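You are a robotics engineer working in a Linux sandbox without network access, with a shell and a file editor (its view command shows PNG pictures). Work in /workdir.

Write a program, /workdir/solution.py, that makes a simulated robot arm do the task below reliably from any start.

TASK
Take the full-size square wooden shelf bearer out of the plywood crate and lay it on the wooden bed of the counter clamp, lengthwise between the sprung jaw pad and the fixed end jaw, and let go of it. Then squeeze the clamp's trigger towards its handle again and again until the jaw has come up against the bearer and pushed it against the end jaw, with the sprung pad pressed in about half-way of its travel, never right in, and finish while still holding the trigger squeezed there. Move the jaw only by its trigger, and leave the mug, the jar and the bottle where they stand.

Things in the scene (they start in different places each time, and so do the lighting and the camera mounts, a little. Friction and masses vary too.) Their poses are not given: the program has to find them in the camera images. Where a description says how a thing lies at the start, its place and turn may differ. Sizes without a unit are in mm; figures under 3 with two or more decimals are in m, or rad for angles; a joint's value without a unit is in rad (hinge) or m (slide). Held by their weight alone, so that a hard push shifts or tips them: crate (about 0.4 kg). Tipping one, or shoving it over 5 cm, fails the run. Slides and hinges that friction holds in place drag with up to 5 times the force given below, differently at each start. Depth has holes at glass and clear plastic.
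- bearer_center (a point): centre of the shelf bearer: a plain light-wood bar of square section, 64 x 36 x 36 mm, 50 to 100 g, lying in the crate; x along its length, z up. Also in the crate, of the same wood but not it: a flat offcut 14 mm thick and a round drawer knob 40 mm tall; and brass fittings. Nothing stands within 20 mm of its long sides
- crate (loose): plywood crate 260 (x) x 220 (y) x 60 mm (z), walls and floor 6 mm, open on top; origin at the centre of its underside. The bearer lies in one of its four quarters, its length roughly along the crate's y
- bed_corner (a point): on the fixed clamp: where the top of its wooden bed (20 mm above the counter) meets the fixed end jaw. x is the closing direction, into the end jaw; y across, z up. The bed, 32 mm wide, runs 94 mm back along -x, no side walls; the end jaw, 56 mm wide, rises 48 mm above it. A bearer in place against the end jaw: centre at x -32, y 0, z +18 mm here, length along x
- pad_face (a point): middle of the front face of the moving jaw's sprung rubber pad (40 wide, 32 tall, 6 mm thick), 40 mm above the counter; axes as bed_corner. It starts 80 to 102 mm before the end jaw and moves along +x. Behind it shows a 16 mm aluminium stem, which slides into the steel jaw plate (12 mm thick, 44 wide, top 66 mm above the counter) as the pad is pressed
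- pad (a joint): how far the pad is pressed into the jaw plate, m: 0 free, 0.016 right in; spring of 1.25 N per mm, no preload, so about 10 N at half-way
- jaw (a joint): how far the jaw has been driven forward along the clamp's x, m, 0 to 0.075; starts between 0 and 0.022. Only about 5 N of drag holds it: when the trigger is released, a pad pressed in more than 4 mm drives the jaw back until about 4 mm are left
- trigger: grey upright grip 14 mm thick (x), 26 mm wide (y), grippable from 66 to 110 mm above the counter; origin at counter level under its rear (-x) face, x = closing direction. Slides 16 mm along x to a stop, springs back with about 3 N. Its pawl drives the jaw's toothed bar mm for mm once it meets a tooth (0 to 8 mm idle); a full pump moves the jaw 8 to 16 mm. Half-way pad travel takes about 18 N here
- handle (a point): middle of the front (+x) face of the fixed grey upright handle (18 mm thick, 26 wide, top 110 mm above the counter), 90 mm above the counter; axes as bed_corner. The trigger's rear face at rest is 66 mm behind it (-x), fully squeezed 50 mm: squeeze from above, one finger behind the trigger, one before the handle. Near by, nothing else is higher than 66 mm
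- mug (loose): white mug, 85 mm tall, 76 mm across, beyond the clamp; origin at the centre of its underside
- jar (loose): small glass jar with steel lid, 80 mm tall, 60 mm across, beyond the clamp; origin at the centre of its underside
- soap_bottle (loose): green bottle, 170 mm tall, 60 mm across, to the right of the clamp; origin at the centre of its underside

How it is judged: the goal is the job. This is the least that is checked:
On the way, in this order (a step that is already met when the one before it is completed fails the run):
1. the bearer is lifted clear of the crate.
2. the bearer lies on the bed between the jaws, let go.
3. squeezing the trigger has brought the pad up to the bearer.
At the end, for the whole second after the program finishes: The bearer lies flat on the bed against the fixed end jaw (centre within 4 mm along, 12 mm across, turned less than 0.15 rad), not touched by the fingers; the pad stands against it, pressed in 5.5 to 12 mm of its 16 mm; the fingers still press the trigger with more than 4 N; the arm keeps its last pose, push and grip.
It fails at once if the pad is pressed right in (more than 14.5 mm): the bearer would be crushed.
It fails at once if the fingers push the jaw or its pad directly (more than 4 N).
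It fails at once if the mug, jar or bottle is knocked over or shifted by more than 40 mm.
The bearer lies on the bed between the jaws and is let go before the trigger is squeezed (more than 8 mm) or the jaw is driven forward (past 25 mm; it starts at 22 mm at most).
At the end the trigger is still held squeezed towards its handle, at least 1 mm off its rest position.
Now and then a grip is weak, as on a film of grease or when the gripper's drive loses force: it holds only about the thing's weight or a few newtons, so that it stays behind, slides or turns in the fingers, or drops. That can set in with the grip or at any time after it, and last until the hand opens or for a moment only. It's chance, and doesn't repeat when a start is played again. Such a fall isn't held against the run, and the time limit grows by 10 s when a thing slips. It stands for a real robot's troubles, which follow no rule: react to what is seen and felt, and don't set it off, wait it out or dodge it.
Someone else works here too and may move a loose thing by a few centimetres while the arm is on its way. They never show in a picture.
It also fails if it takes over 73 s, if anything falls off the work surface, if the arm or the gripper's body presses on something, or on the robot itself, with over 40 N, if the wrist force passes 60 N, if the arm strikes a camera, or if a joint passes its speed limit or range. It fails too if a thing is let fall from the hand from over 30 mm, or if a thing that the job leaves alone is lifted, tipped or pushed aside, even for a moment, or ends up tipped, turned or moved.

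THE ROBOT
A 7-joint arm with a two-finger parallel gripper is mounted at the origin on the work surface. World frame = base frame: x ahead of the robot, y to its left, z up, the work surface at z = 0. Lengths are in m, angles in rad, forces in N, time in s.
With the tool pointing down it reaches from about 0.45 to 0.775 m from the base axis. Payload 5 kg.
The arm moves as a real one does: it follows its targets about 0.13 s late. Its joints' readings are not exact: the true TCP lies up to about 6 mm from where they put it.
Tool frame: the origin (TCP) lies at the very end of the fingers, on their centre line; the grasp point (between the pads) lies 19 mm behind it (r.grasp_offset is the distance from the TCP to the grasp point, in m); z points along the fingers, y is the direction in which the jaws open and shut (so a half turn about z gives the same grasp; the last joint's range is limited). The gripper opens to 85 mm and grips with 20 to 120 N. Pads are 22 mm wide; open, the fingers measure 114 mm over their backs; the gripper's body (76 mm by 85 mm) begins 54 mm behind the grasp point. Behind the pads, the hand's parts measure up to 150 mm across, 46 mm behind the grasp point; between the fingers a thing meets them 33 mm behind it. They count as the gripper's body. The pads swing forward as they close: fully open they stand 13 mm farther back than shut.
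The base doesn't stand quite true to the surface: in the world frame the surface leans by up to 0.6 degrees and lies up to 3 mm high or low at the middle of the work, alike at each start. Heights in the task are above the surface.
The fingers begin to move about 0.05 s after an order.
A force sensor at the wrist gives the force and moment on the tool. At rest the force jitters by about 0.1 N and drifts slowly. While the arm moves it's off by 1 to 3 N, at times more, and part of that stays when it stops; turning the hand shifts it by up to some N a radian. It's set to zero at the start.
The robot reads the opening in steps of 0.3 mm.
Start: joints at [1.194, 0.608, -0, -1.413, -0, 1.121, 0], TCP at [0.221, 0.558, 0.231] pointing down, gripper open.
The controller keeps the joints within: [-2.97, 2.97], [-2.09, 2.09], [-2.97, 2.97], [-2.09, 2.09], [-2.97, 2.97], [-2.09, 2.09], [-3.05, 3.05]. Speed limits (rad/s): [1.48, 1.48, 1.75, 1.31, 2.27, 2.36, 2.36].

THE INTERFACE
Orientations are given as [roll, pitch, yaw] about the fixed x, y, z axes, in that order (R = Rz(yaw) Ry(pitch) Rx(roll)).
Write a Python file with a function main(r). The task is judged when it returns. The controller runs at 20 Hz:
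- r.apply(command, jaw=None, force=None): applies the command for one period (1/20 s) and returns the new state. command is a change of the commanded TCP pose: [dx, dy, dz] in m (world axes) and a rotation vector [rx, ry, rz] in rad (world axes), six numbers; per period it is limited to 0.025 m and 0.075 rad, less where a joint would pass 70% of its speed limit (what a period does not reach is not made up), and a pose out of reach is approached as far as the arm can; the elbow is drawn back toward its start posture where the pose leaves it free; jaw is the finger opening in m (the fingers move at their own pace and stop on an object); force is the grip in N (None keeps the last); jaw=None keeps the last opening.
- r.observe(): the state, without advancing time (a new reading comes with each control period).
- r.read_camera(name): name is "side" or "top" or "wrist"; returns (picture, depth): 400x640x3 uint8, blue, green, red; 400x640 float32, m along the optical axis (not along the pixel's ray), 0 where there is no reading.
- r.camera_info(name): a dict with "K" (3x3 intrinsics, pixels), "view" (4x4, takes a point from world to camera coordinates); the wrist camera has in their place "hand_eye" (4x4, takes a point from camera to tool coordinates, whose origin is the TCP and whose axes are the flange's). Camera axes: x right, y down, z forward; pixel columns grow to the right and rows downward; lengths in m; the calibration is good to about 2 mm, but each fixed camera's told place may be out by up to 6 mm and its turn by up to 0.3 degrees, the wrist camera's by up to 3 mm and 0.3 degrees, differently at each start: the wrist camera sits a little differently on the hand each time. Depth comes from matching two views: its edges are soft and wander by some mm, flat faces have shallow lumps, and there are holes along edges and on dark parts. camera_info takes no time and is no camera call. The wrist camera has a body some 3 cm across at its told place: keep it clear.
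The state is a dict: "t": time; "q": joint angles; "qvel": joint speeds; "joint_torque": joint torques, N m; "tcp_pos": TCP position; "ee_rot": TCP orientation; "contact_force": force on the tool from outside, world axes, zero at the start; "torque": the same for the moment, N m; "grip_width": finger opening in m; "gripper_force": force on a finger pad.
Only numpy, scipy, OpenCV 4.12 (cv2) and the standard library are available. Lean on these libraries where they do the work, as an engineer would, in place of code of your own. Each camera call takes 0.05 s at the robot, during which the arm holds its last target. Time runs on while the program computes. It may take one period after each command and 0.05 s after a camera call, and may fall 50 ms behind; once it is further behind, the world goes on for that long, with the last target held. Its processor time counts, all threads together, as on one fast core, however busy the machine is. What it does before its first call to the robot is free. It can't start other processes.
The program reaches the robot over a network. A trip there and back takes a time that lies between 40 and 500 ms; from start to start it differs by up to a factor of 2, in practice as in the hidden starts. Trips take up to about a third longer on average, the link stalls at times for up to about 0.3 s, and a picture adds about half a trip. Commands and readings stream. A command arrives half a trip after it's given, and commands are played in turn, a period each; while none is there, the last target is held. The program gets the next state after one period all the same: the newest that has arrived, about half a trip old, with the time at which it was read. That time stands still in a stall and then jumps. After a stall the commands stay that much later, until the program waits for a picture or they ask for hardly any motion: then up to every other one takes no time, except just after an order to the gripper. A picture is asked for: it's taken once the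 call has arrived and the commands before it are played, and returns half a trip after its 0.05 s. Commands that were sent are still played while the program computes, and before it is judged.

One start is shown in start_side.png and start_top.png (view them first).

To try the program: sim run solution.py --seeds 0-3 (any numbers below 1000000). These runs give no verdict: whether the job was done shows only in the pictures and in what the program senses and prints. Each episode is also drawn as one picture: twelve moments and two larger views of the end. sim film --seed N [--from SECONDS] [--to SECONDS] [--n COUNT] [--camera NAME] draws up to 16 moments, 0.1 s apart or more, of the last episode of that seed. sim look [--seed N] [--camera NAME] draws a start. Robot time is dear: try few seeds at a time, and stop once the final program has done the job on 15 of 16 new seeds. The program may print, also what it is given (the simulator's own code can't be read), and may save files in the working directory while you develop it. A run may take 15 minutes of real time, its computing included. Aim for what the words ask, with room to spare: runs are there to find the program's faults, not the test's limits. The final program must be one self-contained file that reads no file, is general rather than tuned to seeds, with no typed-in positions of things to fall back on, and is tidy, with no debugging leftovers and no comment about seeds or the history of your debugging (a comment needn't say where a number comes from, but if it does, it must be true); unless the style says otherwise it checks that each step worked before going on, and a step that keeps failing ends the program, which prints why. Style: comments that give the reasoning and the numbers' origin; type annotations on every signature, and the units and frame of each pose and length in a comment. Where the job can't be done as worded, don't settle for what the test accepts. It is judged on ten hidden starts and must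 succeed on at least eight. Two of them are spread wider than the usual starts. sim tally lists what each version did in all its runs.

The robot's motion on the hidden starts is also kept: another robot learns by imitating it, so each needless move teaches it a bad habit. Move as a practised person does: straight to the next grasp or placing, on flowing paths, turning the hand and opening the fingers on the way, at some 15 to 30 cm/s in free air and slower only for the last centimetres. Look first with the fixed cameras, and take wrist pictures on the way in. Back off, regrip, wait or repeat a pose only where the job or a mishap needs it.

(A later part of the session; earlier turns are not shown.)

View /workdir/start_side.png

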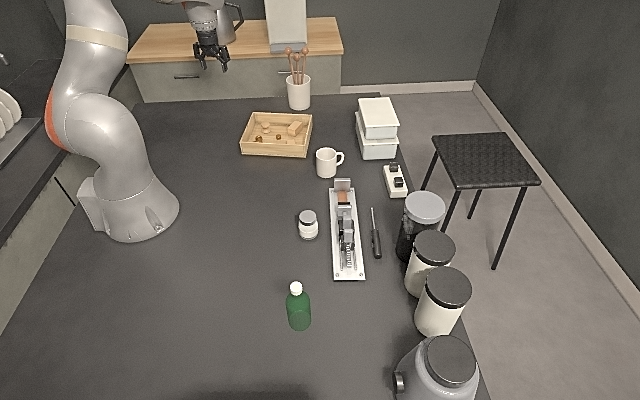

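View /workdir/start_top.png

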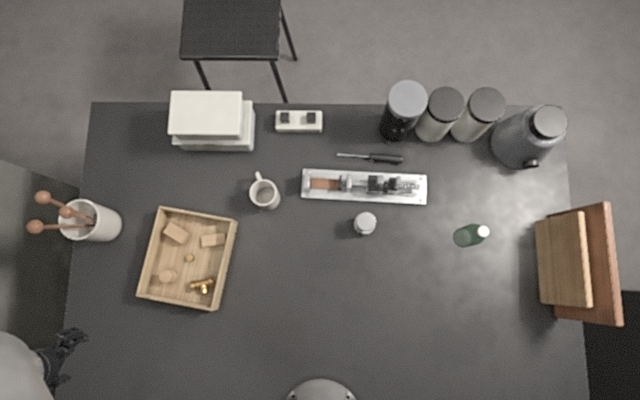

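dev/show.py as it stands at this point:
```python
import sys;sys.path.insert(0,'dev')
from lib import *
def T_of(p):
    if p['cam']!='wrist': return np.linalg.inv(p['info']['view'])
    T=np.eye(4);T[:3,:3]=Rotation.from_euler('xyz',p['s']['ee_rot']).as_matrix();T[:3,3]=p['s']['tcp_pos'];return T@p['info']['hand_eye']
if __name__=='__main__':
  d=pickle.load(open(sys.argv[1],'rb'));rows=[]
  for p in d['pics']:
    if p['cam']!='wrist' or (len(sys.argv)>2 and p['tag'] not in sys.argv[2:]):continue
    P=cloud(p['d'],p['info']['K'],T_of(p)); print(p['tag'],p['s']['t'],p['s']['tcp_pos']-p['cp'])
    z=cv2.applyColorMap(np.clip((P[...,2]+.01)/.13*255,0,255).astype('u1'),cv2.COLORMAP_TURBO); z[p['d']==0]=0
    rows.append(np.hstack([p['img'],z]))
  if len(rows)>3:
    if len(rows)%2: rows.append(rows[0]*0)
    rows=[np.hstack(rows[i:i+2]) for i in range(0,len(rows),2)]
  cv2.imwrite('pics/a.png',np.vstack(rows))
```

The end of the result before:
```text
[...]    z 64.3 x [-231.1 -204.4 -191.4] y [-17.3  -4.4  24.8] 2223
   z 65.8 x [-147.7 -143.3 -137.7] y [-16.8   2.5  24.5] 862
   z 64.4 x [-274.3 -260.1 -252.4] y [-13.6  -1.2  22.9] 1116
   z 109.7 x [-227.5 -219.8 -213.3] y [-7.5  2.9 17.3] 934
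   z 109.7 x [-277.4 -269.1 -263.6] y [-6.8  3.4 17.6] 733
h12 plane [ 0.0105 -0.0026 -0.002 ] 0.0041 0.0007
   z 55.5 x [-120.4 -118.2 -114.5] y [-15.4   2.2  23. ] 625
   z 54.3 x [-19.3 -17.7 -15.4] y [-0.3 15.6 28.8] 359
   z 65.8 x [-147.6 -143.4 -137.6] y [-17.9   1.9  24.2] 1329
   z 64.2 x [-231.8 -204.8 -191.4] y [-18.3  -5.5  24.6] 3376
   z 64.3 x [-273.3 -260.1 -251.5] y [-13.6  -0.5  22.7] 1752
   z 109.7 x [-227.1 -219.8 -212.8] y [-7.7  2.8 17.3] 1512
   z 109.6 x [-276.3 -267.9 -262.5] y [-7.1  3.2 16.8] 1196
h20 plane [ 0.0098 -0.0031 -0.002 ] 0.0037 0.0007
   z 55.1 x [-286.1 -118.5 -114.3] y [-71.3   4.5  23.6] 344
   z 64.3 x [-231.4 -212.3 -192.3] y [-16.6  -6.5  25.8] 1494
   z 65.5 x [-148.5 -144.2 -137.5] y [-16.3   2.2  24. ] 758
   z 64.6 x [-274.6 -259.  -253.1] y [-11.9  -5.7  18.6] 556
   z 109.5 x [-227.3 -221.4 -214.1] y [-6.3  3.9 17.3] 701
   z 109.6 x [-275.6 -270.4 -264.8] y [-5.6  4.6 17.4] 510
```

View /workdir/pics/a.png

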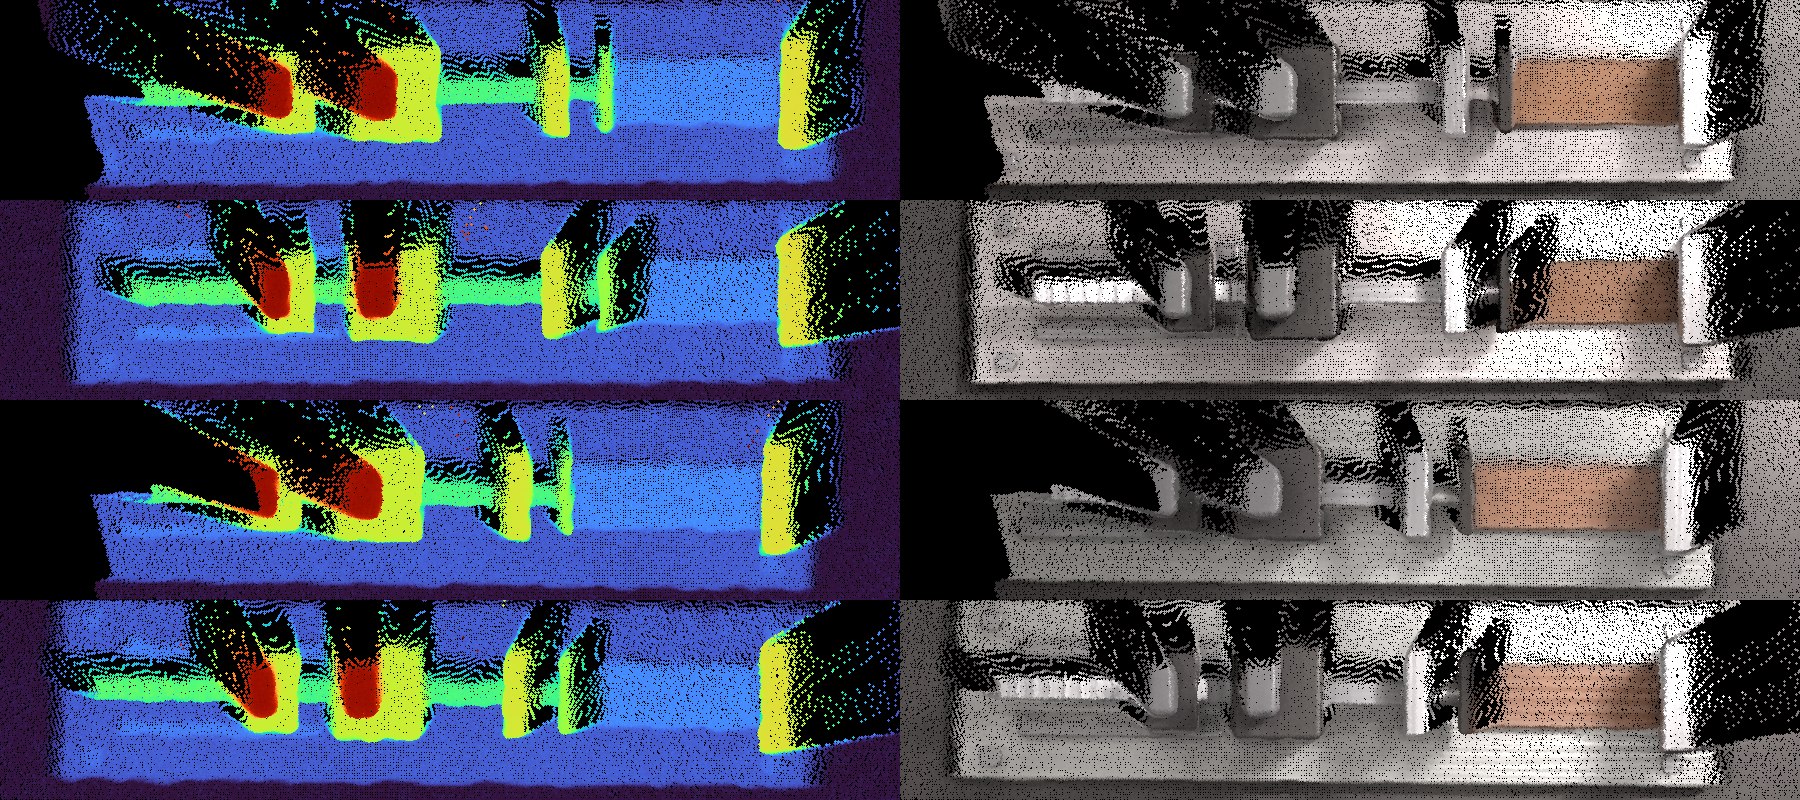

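```bash
cd /workdir; cat > dev/part1.py <<'E'
from __future__ import annotations

from dataclasses import dataclass
from typing import Any, Callable, Iterable

import cv2
import numpy as np
from scipy import ndimage
from scipy.optimize import least_squares
from scipy.signal.windows import tukey
from scipy.spatial.transform import Rotation

Array = np.ndarray
State = dict[str, Any]
UP = np.array([0.0, 0.0, 1.0])
PERIOD = 0.05

BEARER = np.array([0.064, 0.036, 0.036])
BED_TOP = 0.020
HANDLE_X = -0.194
BASE = (-0.350, 0.030, 0.045, 0.0, 0.008)
BED = (-0.094, 0.0, 0.016, 0.0, BED_TOP)
END_JAW = (0.0, 0.012, 0.028, 0.0, 0.068)
BAR = (-0.330, -0.130, 0.006, 0.0, 0.046)
HOUSING = (-0.214, -0.174, 0.022, 0.0, 0.064)
HANDLE = (HANDLE_X - 0.018, HANDLE_X, 0.013, 0.0, 0.110)
TRIGGER = (HANDLE_X - 0.066, HANDLE_X - 0.052, 0.013, 0.0, 0.110)
JAW_PLATE = (-0.136, -0.124, 0.022, 0.0, 0.066)


class Failed(Exception):
    pass


@dataclass
class Pose:
    pos: Array
    rot: Rotation

    def __mul__(self, other: Pose) -> Pose:
        return Pose(self.pos + self.rot.apply(other.pos), self.rot * other.rot)

    def inv(self) -> Pose:
        return Pose(-self.rot.inv().apply(self.pos), self.rot.inv())

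    def at(self, x: float, y: float, z: float) -> Array:
        return self.pos + self.rot.apply([x, y, z])

    def local(self, points: Array) -> Array:
        return (points - self.pos) @ self.rot.as_matrix()

    @property
    def yaw(self) -> float:
        x = self.rot.apply([1.0, 0.0, 0.0])
        return float(np.arctan2(x[1], x[0]))


def turned(yaw: float) -> Rotation:
    return Rotation.from_euler("z", yaw)


def pointing_down(yaw: float) -> Rotation:
    return Rotation.from_euler("xyz", [np.pi, 0.0, yaw])


@dataclass
class Leg:
    pos: Array
    rot: Rotation | None = None
    speed: float = 0.28
    jaw: float | None = None


class Arm:
    RAMP = 0.4
    TURN_SPEED = 1.15

    def __init__(self, robot: Any) -> None:
        self.robot = robot
        self.state: State = robot.observe()
        self.target = self.measured()

    def measured(self) -> Pose:
        return Pose(np.array(self.state["tcp_pos"]), Rotation.from_euler("xyz", self.state["ee_rot"]))

    def step(self, pose: Pose, jaw: float | None = None, force: float | None = None) -> None:
        turn = (pose.rot * self.target.rot.inv()).as_rotvec()
        self.state = self.robot.apply([*(pose.pos - self.target.pos), *turn], jaw=jaw, force=force)
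        self.target = pose

    def hold(self, periods: int, jaw: float | None = None, force: float | None = None) -> None:
        for _ in range(periods):
            self.step(self.target, jaw, force)

    def move(self, legs: list[Leg], abort: Callable[[State], bool] | None = None) -> bool:
        start = previous = self.target
        rates = np.zeros((1000, 6))
        jaws: dict[int, float] = {}
        end = ramp_before = 0
        for leg in legs:
            goal = Pose(leg.pos, previous.rot if leg.rot is None else leg.rot)
            change = np.r_[goal.pos - previous.pos, (goal.rot * previous.rot.inv()).as_rotvec()]
            cruise = max(np.linalg.norm(change[:3]) / leg.speed, np.linalg.norm(change[3:]) / self.TURN_SPEED)
            ramp = max(2, round(min(self.RAMP, cruise) / PERIOD))
            count = max(int(np.ceil(cruise / PERIOD)), ramp) + ramp
            profile = tukey(count + 1, 2 * ramp / count)[1:-1]
            begin = max(0, end - min(ramp, ramp_before))
            end, ramp_before, previous = begin + len(profile), ramp, goal
            rates[begin:end] += np.outer(profile / profile.sum(), change)
            if leg.jaw is not None:
                jaws[begin] = leg.jaw
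        for k, rate in enumerate(rates[:end]):
            self.step(Pose(self.target.pos + rate[:3], Rotation.from_rotvec(rate[3:]) * self.target.rot), jaws.get(k))
            if abort is not None and abort(self.state):
                return False
        return True

    def look(self, camera: str) -> View:
        picture, depth = self.robot.read_camera(camera)
        self.state = self.robot.observe()
        return View(picture, depth, self.robot.camera_info(camera), self.measured())


class View:
    def __init__(self, picture: Array, depth: Array, info: dict[str, Array], tool: Pose) -> None:
        matrix = info["hand_eye"] if "hand_eye" in info else np.linalg.inv(info["view"])
        camera = Pose(matrix[:3, 3], Rotation.from_matrix(matrix[:3, :3]))
        self.camera = tool * camera if "hand_eye" in info else camera
        self.tool, self.picture, self.K = tool, picture, np.asarray(info["K"])
        seen = (depth > 0).astype(np.float32)
        share = cv2.blur(seen, (3, 3))
        depth = cv2.blur(depth, (3, 3)) / np.maximum(share, 1e-3)
        self.valid = share > 0.6
        v, u = np.indices(depth.shape, dtype=np.float32)
        rays = np.dstack([(u - self.K[0, 2]) / self.K[0, 0], (v - self.K[1, 2]) / self.K[1, 1], np.ones_like(u)])
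        self.rays = rays.astype(np.float32) @ self.camera.rot.as_matrix().T.astype(np.float32)
        self.points = self.rays * depth[..., None] + self.camera.pos.astype(np.float32)
        hue, saturation, value = cv2.split(cv2.cvtColor(cv2.blur(picture, (3, 3)), cv2.COLOR_BGR2HSV))
        self.wood = (hue >= 3) & (hue <= 28) & (saturation > 30) & (value > 50)

    def normals(self) -> Array:
        normal = np.cross(cv2.Sobel(self.points, cv2.CV_32F, 0, 1, ksize=5), cv2.Sobel(self.points, cv2.CV_32F, 1, 0, ksize=5))
        return normal / np.maximum(np.linalg.norm(normal, axis=2, keepdims=True), 1e-12)

    def counter(self, band: float) -> Array:
        points = self.points[::4, ::4][(self.valid & ~self.wood)[::4, ::4]].astype(float)
        points = points[np.abs(points[:, 2]) < 0.025]
        if len(points) < 300:
            raise Failed("the counter is not in view")
        basis = np.c_[points[:, :2], np.ones(len(points))]
        plane = np.array([0.0, 0.0, np.median(points[:, 2])])
        for width in (2 * band, band, band, band):
            near = np.abs(points[:, 2] - basis @ plane) < width
            plane = np.linalg.lstsq(basis[near], points[near, 2], rcond=None)[0]
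        return plane


CELL = 0.004
MAP_ORIGIN = np.array([0.15, -0.65])
MAP_SHAPE = (190, 330)


def counter_maps(view: View, plane: Array) -> tuple[Array, Array]:
    points = view.points[view.valid]
    cells = np.rint((points[:, :2] - MAP_ORIGIN) / CELL).astype(int)
    inside = np.all((cells >= 0) & (cells < MAP_SHAPE), axis=1)
    index = np.ravel_multi_index(cells[inside].T, MAP_SHAPE)
    size = MAP_SHAPE[0] * MAP_SHAPE[1]
    count = np.bincount(index, minlength=size).reshape(MAP_SHAPE)
    nearest = tuple(ndimage.distance_transform_edt(count == 0, return_distances=False, return_indices=True))
    heights = points[:, 2] - points[:, :2] @ plane[:2] - plane[2]
    height, wood = ((np.bincount(index, values[inside], size).reshape(MAP_SHAPE) / np.maximum(count, 1))[nearest]
                    for values in (heights, view.wood[view.valid]))
    return height.astype(np.float32), wood > 0.5


def match_heights(height: Array, boxes: list[tuple], half: tuple[float, float], yaws: Iterable[float]) -> tuple[Array, float, float]:
    reach = int(np.hypot(*half) / CELL) + 1
    padded = np.pad(height, reach)
    a, b = np.mgrid[-reach:reach + 1, -reach:reach + 1] * CELL
    best = (np.zeros(2), 0.0, np.inf)
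    for yaw in yaws:
        x, y = a * np.cos(yaw) + b * np.sin(yaw), b * np.cos(yaw) - a * np.sin(yaw)
        model = np.zeros(a.shape, np.float32)
        for x0, x1, half_width, _, top in boxes:
            model[(x >= x0) & (x <= x1) & (np.abs(y) <= half_width)] = top
        mask = ((np.abs(x) <= half[0]) & (np.abs(y) <= half[1])).astype(np.float32)
        model = cv2.GaussianBlur(model, (0, 0), 1.2) * mask
        error = (cv2.matchTemplate(padded ** 2, mask, cv2.TM_CCORR) - 2 * cv2.matchTemplate(padded, model, cv2.TM_CCORR)
                 + np.sum(model ** 2)) / mask.sum()
        cell = np.unravel_index(error.argmin(), error.shape)
        rms = float(np.sqrt(max(error[cell], 0.0)))
        if rms < best[2]:
            best = (MAP_ORIGIN + CELL * np.array(cell), float(yaw), rms)
    return best


def shifted(box: tuple, dx: float) -> tuple:
    return (box[0] + dx, box[1] + dx, *box[2:])


def spot_clamp(view: View) -> Pose:
    plane = view.counter(0.005)
    height, _ = counter_maps(view, plane)
    middle = (BASE[0] + BASE[1]) / 2
    boxes = [shifted(box, -middle) for box in (BASE, BED, BAR, HOUSING, shifted(JAW_PLATE, 0.011), END_JAW, HANDLE, TRIGGER)]
    _, yaw, _ = match_heights(height, boxes, (0.2, 0.05), np.radians(np.arange(0, 360, 8)))
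    centre, yaw, rms = match_heights(height, boxes, (0.2, 0.05), yaw + np.radians(np.arange(-6, 6.1, 1.5)))
    if rms > 0.016:
        raise Failed("the top camera does not show the clamp")
    xy = centre - middle * np.array([np.cos(yaw), np.sin(yaw)])
    return Pose(np.r_[xy, plane @ np.r_[xy, 1.0]], turned(yaw))


def spot_bearer(view: View) -> Pose:
    plane = view.counter(0.005)
    height, wood = counter_maps(view, plane)
    boxes = [(-1.0, 1.0, 1.0, 0.0, 0.006), (-0.032, 0.032, 0.018, 0.0, 0.042)]
    xy, yaw, rms = match_heights(np.where(wood, height, np.float32(-0.005)), boxes, (0.04, 0.032), np.radians(np.arange(0, 180, 10)))
    return Pose(np.r_[xy, plane @ np.r_[xy, 1.0] + 0.024], turned(yaw))


def find_bearer(view: View) -> Pose | None:
    facing_up = view.valid & view.wood & (view.normals()[..., 2] > 0.72) & (view.points[..., 2] > 0.02)
    count, labels, stats, _ = cv2.connectedComponentsWithStats(cv2.morphologyEx(facing_up.astype(np.uint8), cv2.MORPH_OPEN, np.ones((5, 5))))
    best, best_misfit = None, 0.009
    for k in np.flatnonzero(stats[1:, cv2.CC_STAT_AREA] > 600) + 1:
        face = view.points[labels == k].astype(float)
        middle = face.mean(axis=0)
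        axes = np.linalg.svd(face[::5] - middle, full_matrices=False)[2]
        axes[2] *= np.sign(axes[2, 2])
        axes[1] = np.cross(axes[2], axes[0])
        centre, sides, angle = cv2.minAreaRect(((face - middle) @ axes[:2].T).astype(np.float32))
        angle = np.radians(angle) + (np.pi / 2 if sides[1] > sides[0] else 0.0)
        misfit = np.abs(np.sort(sides)[::-1] + 0.003 - BEARER[:2]).max()
        pose = Pose(middle + np.array(centre) @ axes[:2] - axes[2] * BEARER[2] / 2, Rotation.from_matrix(axes.T) * turned(angle))
        around = view.points[::3, ::3][view.valid[::3, ::3]]
        around = around[np.linalg.norm(around[:, :2] - middle[:2], axis=1) < 0.06]
        if misfit < best_misfit and middle[2] - np.percentile(around[:, 2], 20) > 0.026:
            best, best_misfit = pose, misfit
    return best


def box_distance(points: Array, box: tuple) -> Array:
    x0, x1, half_width, z0, z1 = box
    over = np.abs(points - [(x0 + x1) / 2, 0.0, (z0 + z1) / 2]) - [(x1 - x0) / 2, half_width, (z1 - z0) / 2]
    return np.linalg.norm(np.maximum(over, 0.0), axis=1) + np.minimum(over.max(axis=1), 0.0)


def top_face(view: View, frame: Pose, box: tuple, slack: float) -> Array | None:
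    x0, x1, half_width, _, top = box
    local = frame.local(view.points)
    mask = (view.valid & (np.abs(local[..., 2] - top) < 0.004) & (local[..., 0] > x0 - slack) & (local[..., 0] < x1 + slack)
            & (np.abs(local[..., 1]) < half_width + slack))
    count, labels, stats, _ = cv2.connectedComponentsWithStats(cv2.morphologyEx(mask.astype(np.uint8), cv2.MORPH_OPEN, np.ones((5, 5))))
    if count < 2:
        return None
    return local[labels == 1 + stats[1:, cv2.CC_STAT_AREA].argmax()]


def on_counter(view: View, frame: Pose) -> Pose:
    plane = view.counter(0.002)
    lean = Rotation.from_rotvec([plane[1], -plane[0], 0.0])
    return Pose(np.r_[frame.pos[:2], plane @ np.r_[frame.pos[:2], 1.0]], lean * turned(frame.yaw))


def middle_of(face: Array) -> Array:
    return np.percentile(face[:, :2], [5, 95], axis=0).mean(axis=0)
E
cat > dev/logger.py <<'E'


import pickle as _pk
class _Log:
    def __init__(s,r):
        s.r=r;s.log=[];s.pics=[];s.grasp_offset=r.grasp_offset;s.cp=np.array(r.observe()['tcp_pos']);s.cj=.085
    def observe(s): return s.r.observe()
    def camera_info(s,n): return s.r.camera_info(n)
    def apply(s,c,jaw=None,force=None):
        if jaw is not None: s.cj=jaw
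        st=s.r.apply(c,jaw=jaw,force=force); s.cp=s.cp+c[:3]; s.log.append(dict(st,cp=s.cp,cj=s.cj)); return st
    def read_camera(s,n):
        im=s.r.read_camera(n); s.pics.append(dict(tag=str(len(s.pics)),img=im[0],d=im[1],s=s.r.observe(),info=s.r.camera_info(n),cp=s.cp,cam=n,k=len(s.log),cj=s.cj)); return im
_main=main
def main(r):
    L=_Log(r)
    try: _main(L)
    finally:
        name='%d'%(abs(L.r.camera_info('top')['view'][1,3])*1e6%1e4)
        print('log',name,'t',r.observe()['t'])
        _pk.dump(dict(log=L.log,pics=L.pics),open('/workdir/data/r_%s.pkl'%name,'wb'))
E
cat > dev/exp2.py <<'E'


def main(r):
    a=Arm(r); v=a.look('top'); cl=spot_clamp(v); b=spot_bearer(v)
    near=lambda y,ref: ref+(y-ref+np.pi/2)%np.pi-np.pi/2
    y=near(b.yaw,1.35)
    a.move([Leg(b.pos+UP*.085,pointing_down(y),jaw=.07)]); a.hold(2); b2=find_bearer(a.look('wrist')); print(b.pos,b.yaw,b2.pos,b2.yaw)
    y=near(b2.yaw,y)
    a.move([Leg(b2.pos+UP*.035,pointing_down(y),.15,jaw=.054),Leg(b2.pos-UP*.008,None,.1)]); a.hold(14,0.0,40)
    a.move([Leg(np.r_[a.target.pos[:2],.13]),Leg(cl.at(-.045,0,.125),pointing_down(cl.yaw))]); a.hold(2); v=a.look('wrist')
    cl=on_counter(v,cl); m=middle_of(top_face(v,cl,END_JAW,.02)); print(m); cl=Pose(cl.at(m[0]-.006,m[1],0),cl.rot)
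    a.move([Leg(cl.at(-.038,0,.075),None,.15),Leg(cl.at(-.038,0,.031),None,.08)]); a.hold(3); a.hold(6,.06)
    yaw=cl.yaw-np.pi/2
    a.move([Leg(cl.at(-.038,0,.135)),Leg(cl.at(-.205,0,.145),pointing_down(yaw),jaw=.085)]); a.hold(2); v=a.look('wrist')
    cl=on_counter(v,cl); m=middle_of(top_face(v,cl,HANDLE,.012)); print(m); cl=Pose(cl.at(m[0]+.203,m[1],0),cl.rot)
    a.move([Leg(cl.at(-.227,0,.125),None,.15),Leg(cl.at(-.227,0,.076),None,.12)]); a.hold(4); a.look('wrist')
    plate=lambda v: middle_of(top_face(v,cl,(-.136,-.07,.022,0,.066),.005))[0]
    x=plate(a.look('wrist')); print('plate',x)
    def to(w0,w1,rate):
        for w in np.linspace(w0,w1,int(abs(w1-w0)/rate/PERIOD)+2)[1:]:
            a.step(Pose(cl.at(-.194-min(w,.066)/2,0,.076),a.target.rot),w,60)
    w=.085
    for k in range(6):
        to(w,.069,.06); w=.069
        while w>.0505 and x<-.0845:
            w2=max(.050,w-min(.005,-.083-x)); to(w,w2,.012); w=w2; a.hold(4); x=plate(a.look('wrist'))
            s=a.state; print(k,'w %.1f %.1f plate %.1f comp %.1f Fg %.1f'%(w*1e3,s['grip_width']*1e3,x*1e3,x*1e3+92,s['gripper_force']),cl.rot.inv().apply(s['contact_force']).round(1),(cl.local(s['tcp_pos'])*1e3).round(1))
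        if x>=-.0845: break
    a.hold(10)
E
cat dev/part1.py dev/exp2.py dev/logger.py > dev/run.py; sim run dev/run.py --seeds 0-1
```

```text
seed 0: ran (28.67 s, 0.23 s of it while the program computed)
  peaks (forces smoothed over 0.04 s; joint_speed as a share of its limit): {'wrist_N': 44.55, 'joint_speed': 0.56}
  printed:
    [0.37     0.302    0.023512] 0.34906585039886584 [0.36811803 0.29299204 0.02687821] -2.655223433451293
    [-0.00273386  0.00583498]
    [-0.20186701 -0.00275296]
    plate -0.11417628107486866
    0 w 64.0 64.3 plate -114.0 comp -22.0 Fg 7.0 [ 5.3  1.5 15.1] [-2.256e+02 -1.000e-01  7.620e+01]
    0 w 59.0 59.4 plate -109.9 comp -17.9 Fg 16.8 [ 3.1  5.1 35. ] [-2.232e+02 -2.000e-01  7.650e+01]
    0 w 54.0 54.5 plate -104.9 comp -12.9 Fg 17.0 [ 3.   3.9 35.9] [-220.7   -0.4   76.6]
    0 w 50.0 50.5 plate -101.0 comp -9.0 Fg 16.9 [ 2.3  3.3 37. ] [-218.8   -0.5   76.6]
    1 w 64.0 64.3 plate -100.8 comp -8.8 Fg 5.8 [ 6.1  1.1 12.9] [-2.256e+02 -1.000e-01  7.620e+01]
    1 w 59.0 59.1 plate -100.9 comp -8.9 Fg 6.4 [ 5.4  0.4 14.8] [-2.232e+02 -2.000e-01  7.630e+01]
    1 w 54.0 54.5 plate -96.9 comp -4.9 Fg 16.3 [ 1.5  4.6 35.6] [-220.8   -0.3   76.6]
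    1 w 50.0 50.5 plate -92.8 comp -0.8 Fg 16.5 [ 1.4  3.8 36.2] [-218.8   -0.4   76.6]
    2 w 64.0 64.3 plate -92.6 comp -0.6 Fg 5.8 [ 5.6  1.  13. ] [-2.256e+02 -1.000e-01  7.620e+01]
    2 w 59.0 59.1 plate -92.8 comp -0.8 Fg 6.1 [ 4.6 -0.2 12.8] [-2.232e+02 -2.000e-01  7.620e+01]
    2 w 54.0 54.5 plate -88.8 comp 3.2 Fg 16.6 [ 2.5  4.4 35.2] [-220.8   -0.3   76.5]
    2 w 50.0 50.5 plate -84.9 comp 7.1 Fg 16.3 [ 1.   3.5 35.7] [-218.8   -0.4   76.6]
    3 w 67.1 67.2 plate -85.0 comp 7.0 Fg 0.0 [-0.3 -1.1  0.1] [-227.    0.   76.]
    3 w 65.1 65.3 plate -84.9 comp 7.1 Fg 4.9 [ 5.3  1.2 10.9] [-2.262e+02 -1.000e-01  7.620e+01]
    3 w 63.2 63.5 plate -85.0 comp 7.0 Fg 5.1 [ 4.4  0.6 10.7] [-2.253e+02 -1.000e-01  7.620e+01]
    3 w 61.2 61.3 plate -85.0 comp 7.0 Fg 5.7 [ 5.2  0.6 12.8] [-2.243e+02 -2.000e-01  7.620e+01]
    3 w 59.2 59.4 plate -84.8 comp 7.2 Fg 5.7 [ 5.2  0.2 12.8] [-2.232e+02 -2.000e-01  7.620e+01]
    3 w 57.3 57.8 plate -84.1 comp 7.9 Fg 16.0 [ 1.5  4.4 30.4] [-2.225e+02 -2.000e-01  7.650e+01]
    log 9145 t 27.2417
seed 1: ran (35.34 s, 0.22 s of it while the program computed)
  peaks (forces smoothed over 0.04 s; joint_speed as a share of its limit): {'wrist_N': 40.22, 'joint_speed': 0.38}
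  printed:
    [0.478      0.346      0.02634442] 1.5707963267948963 [0.48723418 0.33008769 0.02927994] -1.4380163507483166
    [-0.00975956  0.00085987]
    [-0.19939177 -0.00175113]
    plate -0.12526544749345025
    0 w 64.0 64.0 plate -125.4 comp -33.4 Fg 1.4 [-2.7  0.5  2.6] [-2.263e+02 -1.000e-01  7.620e+01]
    0 w 59.0 59.1 plate -125.0 comp -33.0 Fg 6.2 [-12.3  -0.1   2.6] [-2.248e+02 -1.000e-01  7.640e+01]
    0 w 54.0 54.3 plate -120.8 comp -28.8 Fg 7.7 [-14.8   2.6  14.4] [-2.228e+02 -2.000e-01  7.700e+01]
    0 w 50.0 50.2 plate -116.8 comp -24.8 Fg 7.8 [-15.1   1.4  14.6] [-220.8   -0.3   77. ]
    1 w 64.0 64.0 plate -116.9 comp -24.9 Fg 1.3 [-2.7  0.6  2.6] [-2.263e+02 -1.000e-01  7.620e+01]
    1 w 59.0 59.1 plate -116.9 comp -24.9 Fg 5.5 [-10.9   0.1   2.4] [-2.246e+02 -1.000e-01  7.640e+01]
    1 w 54.0 54.3 plate -112.7 comp -20.7 Fg 7.6 [-15.1   2.5  14.4] [-2.228e+02 -2.000e-01  7.690e+01]
    1 w 50.0 50.2 plate -108.8 comp -16.8 Fg 7.7 [-15.4   1.4  14.7] [-220.8   -0.3   77. ]
    2 w 64.0 64.0 plate -108.9 comp -16.9 Fg 1.4 [-2.5  0.9  2.6] [-2.263e+02 -1.000e-01  7.620e+01]
    2 w 59.0 59.1 plate -108.9 comp -16.9 Fg 5.3 [-10.6   0.1   2.5] [-2.246e+02 -1.000e-01  7.640e+01]
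    2 w 54.0 54.3 plate -104.6 comp -12.6 Fg 7.7 [-14.8   2.6  14.6] [-2.228e+02 -2.000e-01  7.700e+01]
    2 w 50.0 50.2 plate -101.0 comp -9.0 Fg 7.7 [-15.5   1.5  14.8] [-220.8   -0.3   77. ]
    3 w 64.0 64.0 plate -101.1 comp -9.1 Fg 1.3 [-2.6  0.2  2.7] [-2.263e+02 -1.000e-01  7.620e+01]
    3 w 59.0 59.1 plate -100.9 comp -8.9 Fg 5.4 [-10.6  -0.2   2.6] [-2.246e+02 -1.000e-01  7.640e+01]
    3 w 54.0 54.3 plate -97.0 comp -5.0 Fg 7.7 [-15.2   2.3  14.5] [-2.228e+02 -2.000e-01  7.700e+01]
    3 w 50.0 50.2 plate -93.1 comp -1.1 Fg 9.2 [-15.    2.3  18.4] [-220.9   -0.3   77.1]
    4 w 64.0 64.0 plate -93.4 comp -1.4 Fg 1.3 [-2.6  0.4  2.6] [-2.263e+02 -1.000e-01  7.620e+01]
    4 w 59.0 59.1 plate -93.1 comp -1.1 Fg 5.9 [-11.9  -0.4   2.8] [-2.247e+02 -1.000e-01  7.640e+01]
    4 w 54.0 54.3 plate -89.2 comp 2.8 Fg 13.3 [-15.5   4.3  20.4] [-2.229e+02 -2.000e-01  7.720e+01]
    4 w 50.0 50.5 plate -85.6 comp 6.4 Fg 19.3 [-13.1   8.5  35.4] [-221.    -0.3   77.7]
    5 w 66.4 66.4 plate -86.0 comp 6.0 Fg 1.2 [-2.3  0.7  2.4] [-227.3   -0.    76.2]
    5 w 63.5 63.5 plate -85.7 comp 6.3 Fg 1.3 [-2.7  0.3  2.8] [-2.261e+02 -1.000e-01  7.620e+01]
    5 w 60.8 60.8 plate -85.8 comp 6.2 Fg 3.6 [-7.   0.1  2. ] [-2.251e+02 -1.000e-01  7.630e+01]
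    5 w 58.0 58.3 plate -85.0 comp 7.0 Fg 16.0 [-18.9   0.6   8. ] [-2.249e+02 -1.000e-01  7.670e+01]
    5 w 55.9 56.4 plate -83.3 comp 8.7 Fg 19.2 [-17.6   3.3  17.4] [-2.24e+02 -1.00e-01  7.71e+01]
    log 5162 t 33.9583
seed 0 drawn, picture: /workdir/pics/film_8_0.png
seed 1 drawn, picture: /workdir/pics/film_8_1.png
2 run
```

View /workdir/pics/film_8_0.png

```bash
cd /workdir; python3 dev/show.py data/r_9145.pkl 1 2 3 4 6 9 17 23;python3 -c "import matplotlib"
```

View /workdir/pics/a.png

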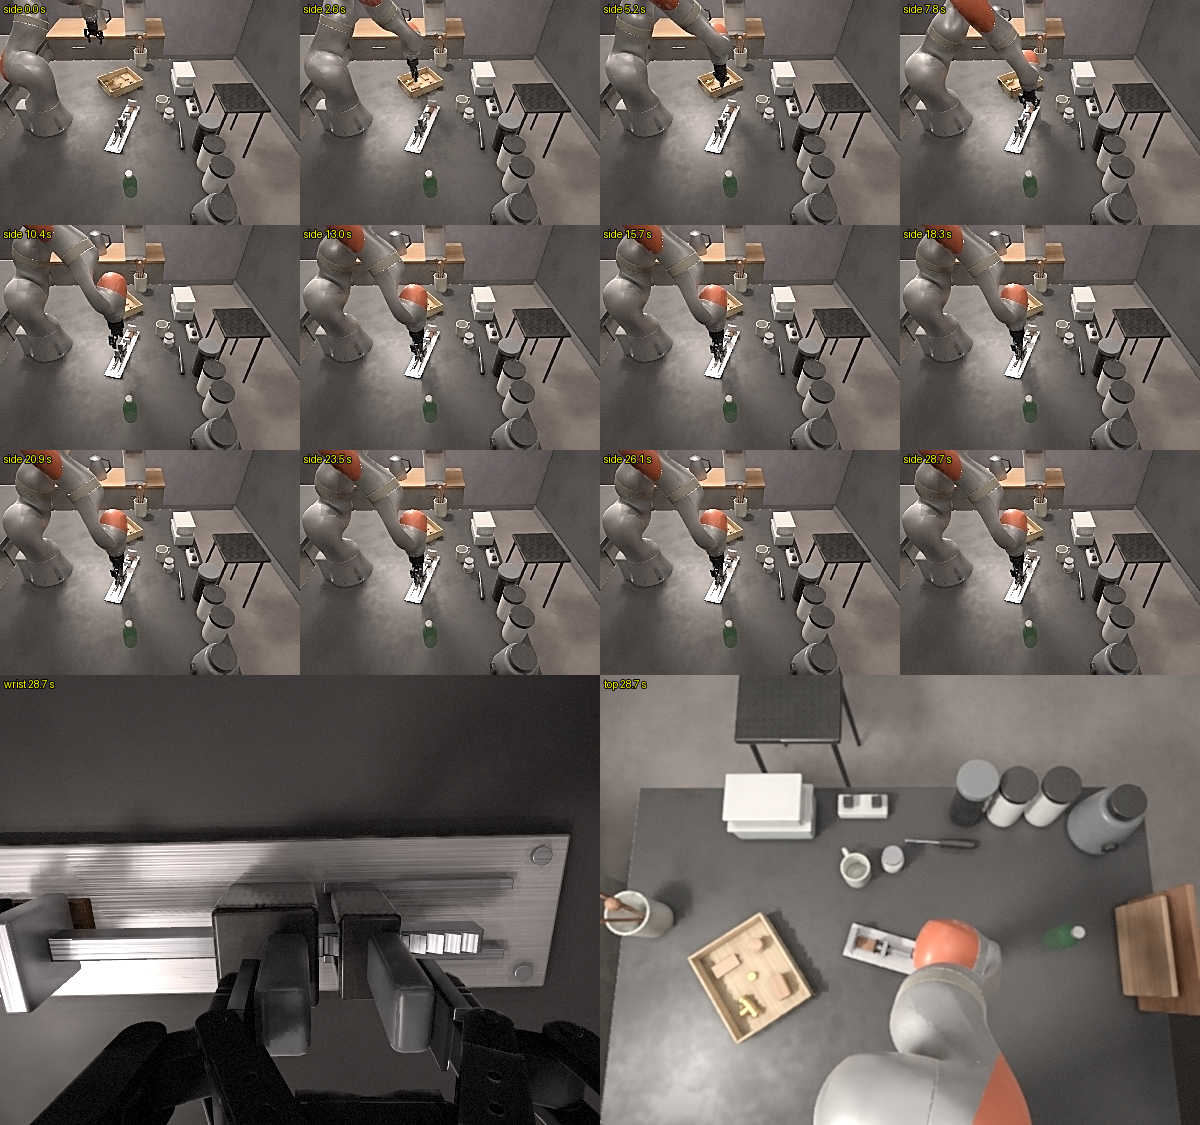

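```text
1 2.175 [-0.00011756  0.00017799  0.00010141]
2 5.9083 [-1.53681916e-04  2.34803732e-04 -5.10552419e-06]
3 9.9583 [ 9.14786510e-05  2.28480147e-04 -1.42583846e-05]
4 11.2833 [-1.46552463e-05 -2.93140665e-05  2.62597933e-05]
6 12.6167 [0.0002016  0.00031394 0.00023034]
9 15.05 [5.01893849e-04 5.27965767e-05 6.08970746e-04]
17 22.5417 [4.34928289e-04 1.27349948e-05 5.80799247e-04]
23 26.7417 [2.62359662e-04 9.17101694e-05 4.63600083e-04]
Traceback (most recent call last):
  File "<string>", line 1, in <module>
    import matplotlib
ModuleNotFoundError: No module named 'matplotlib'
```

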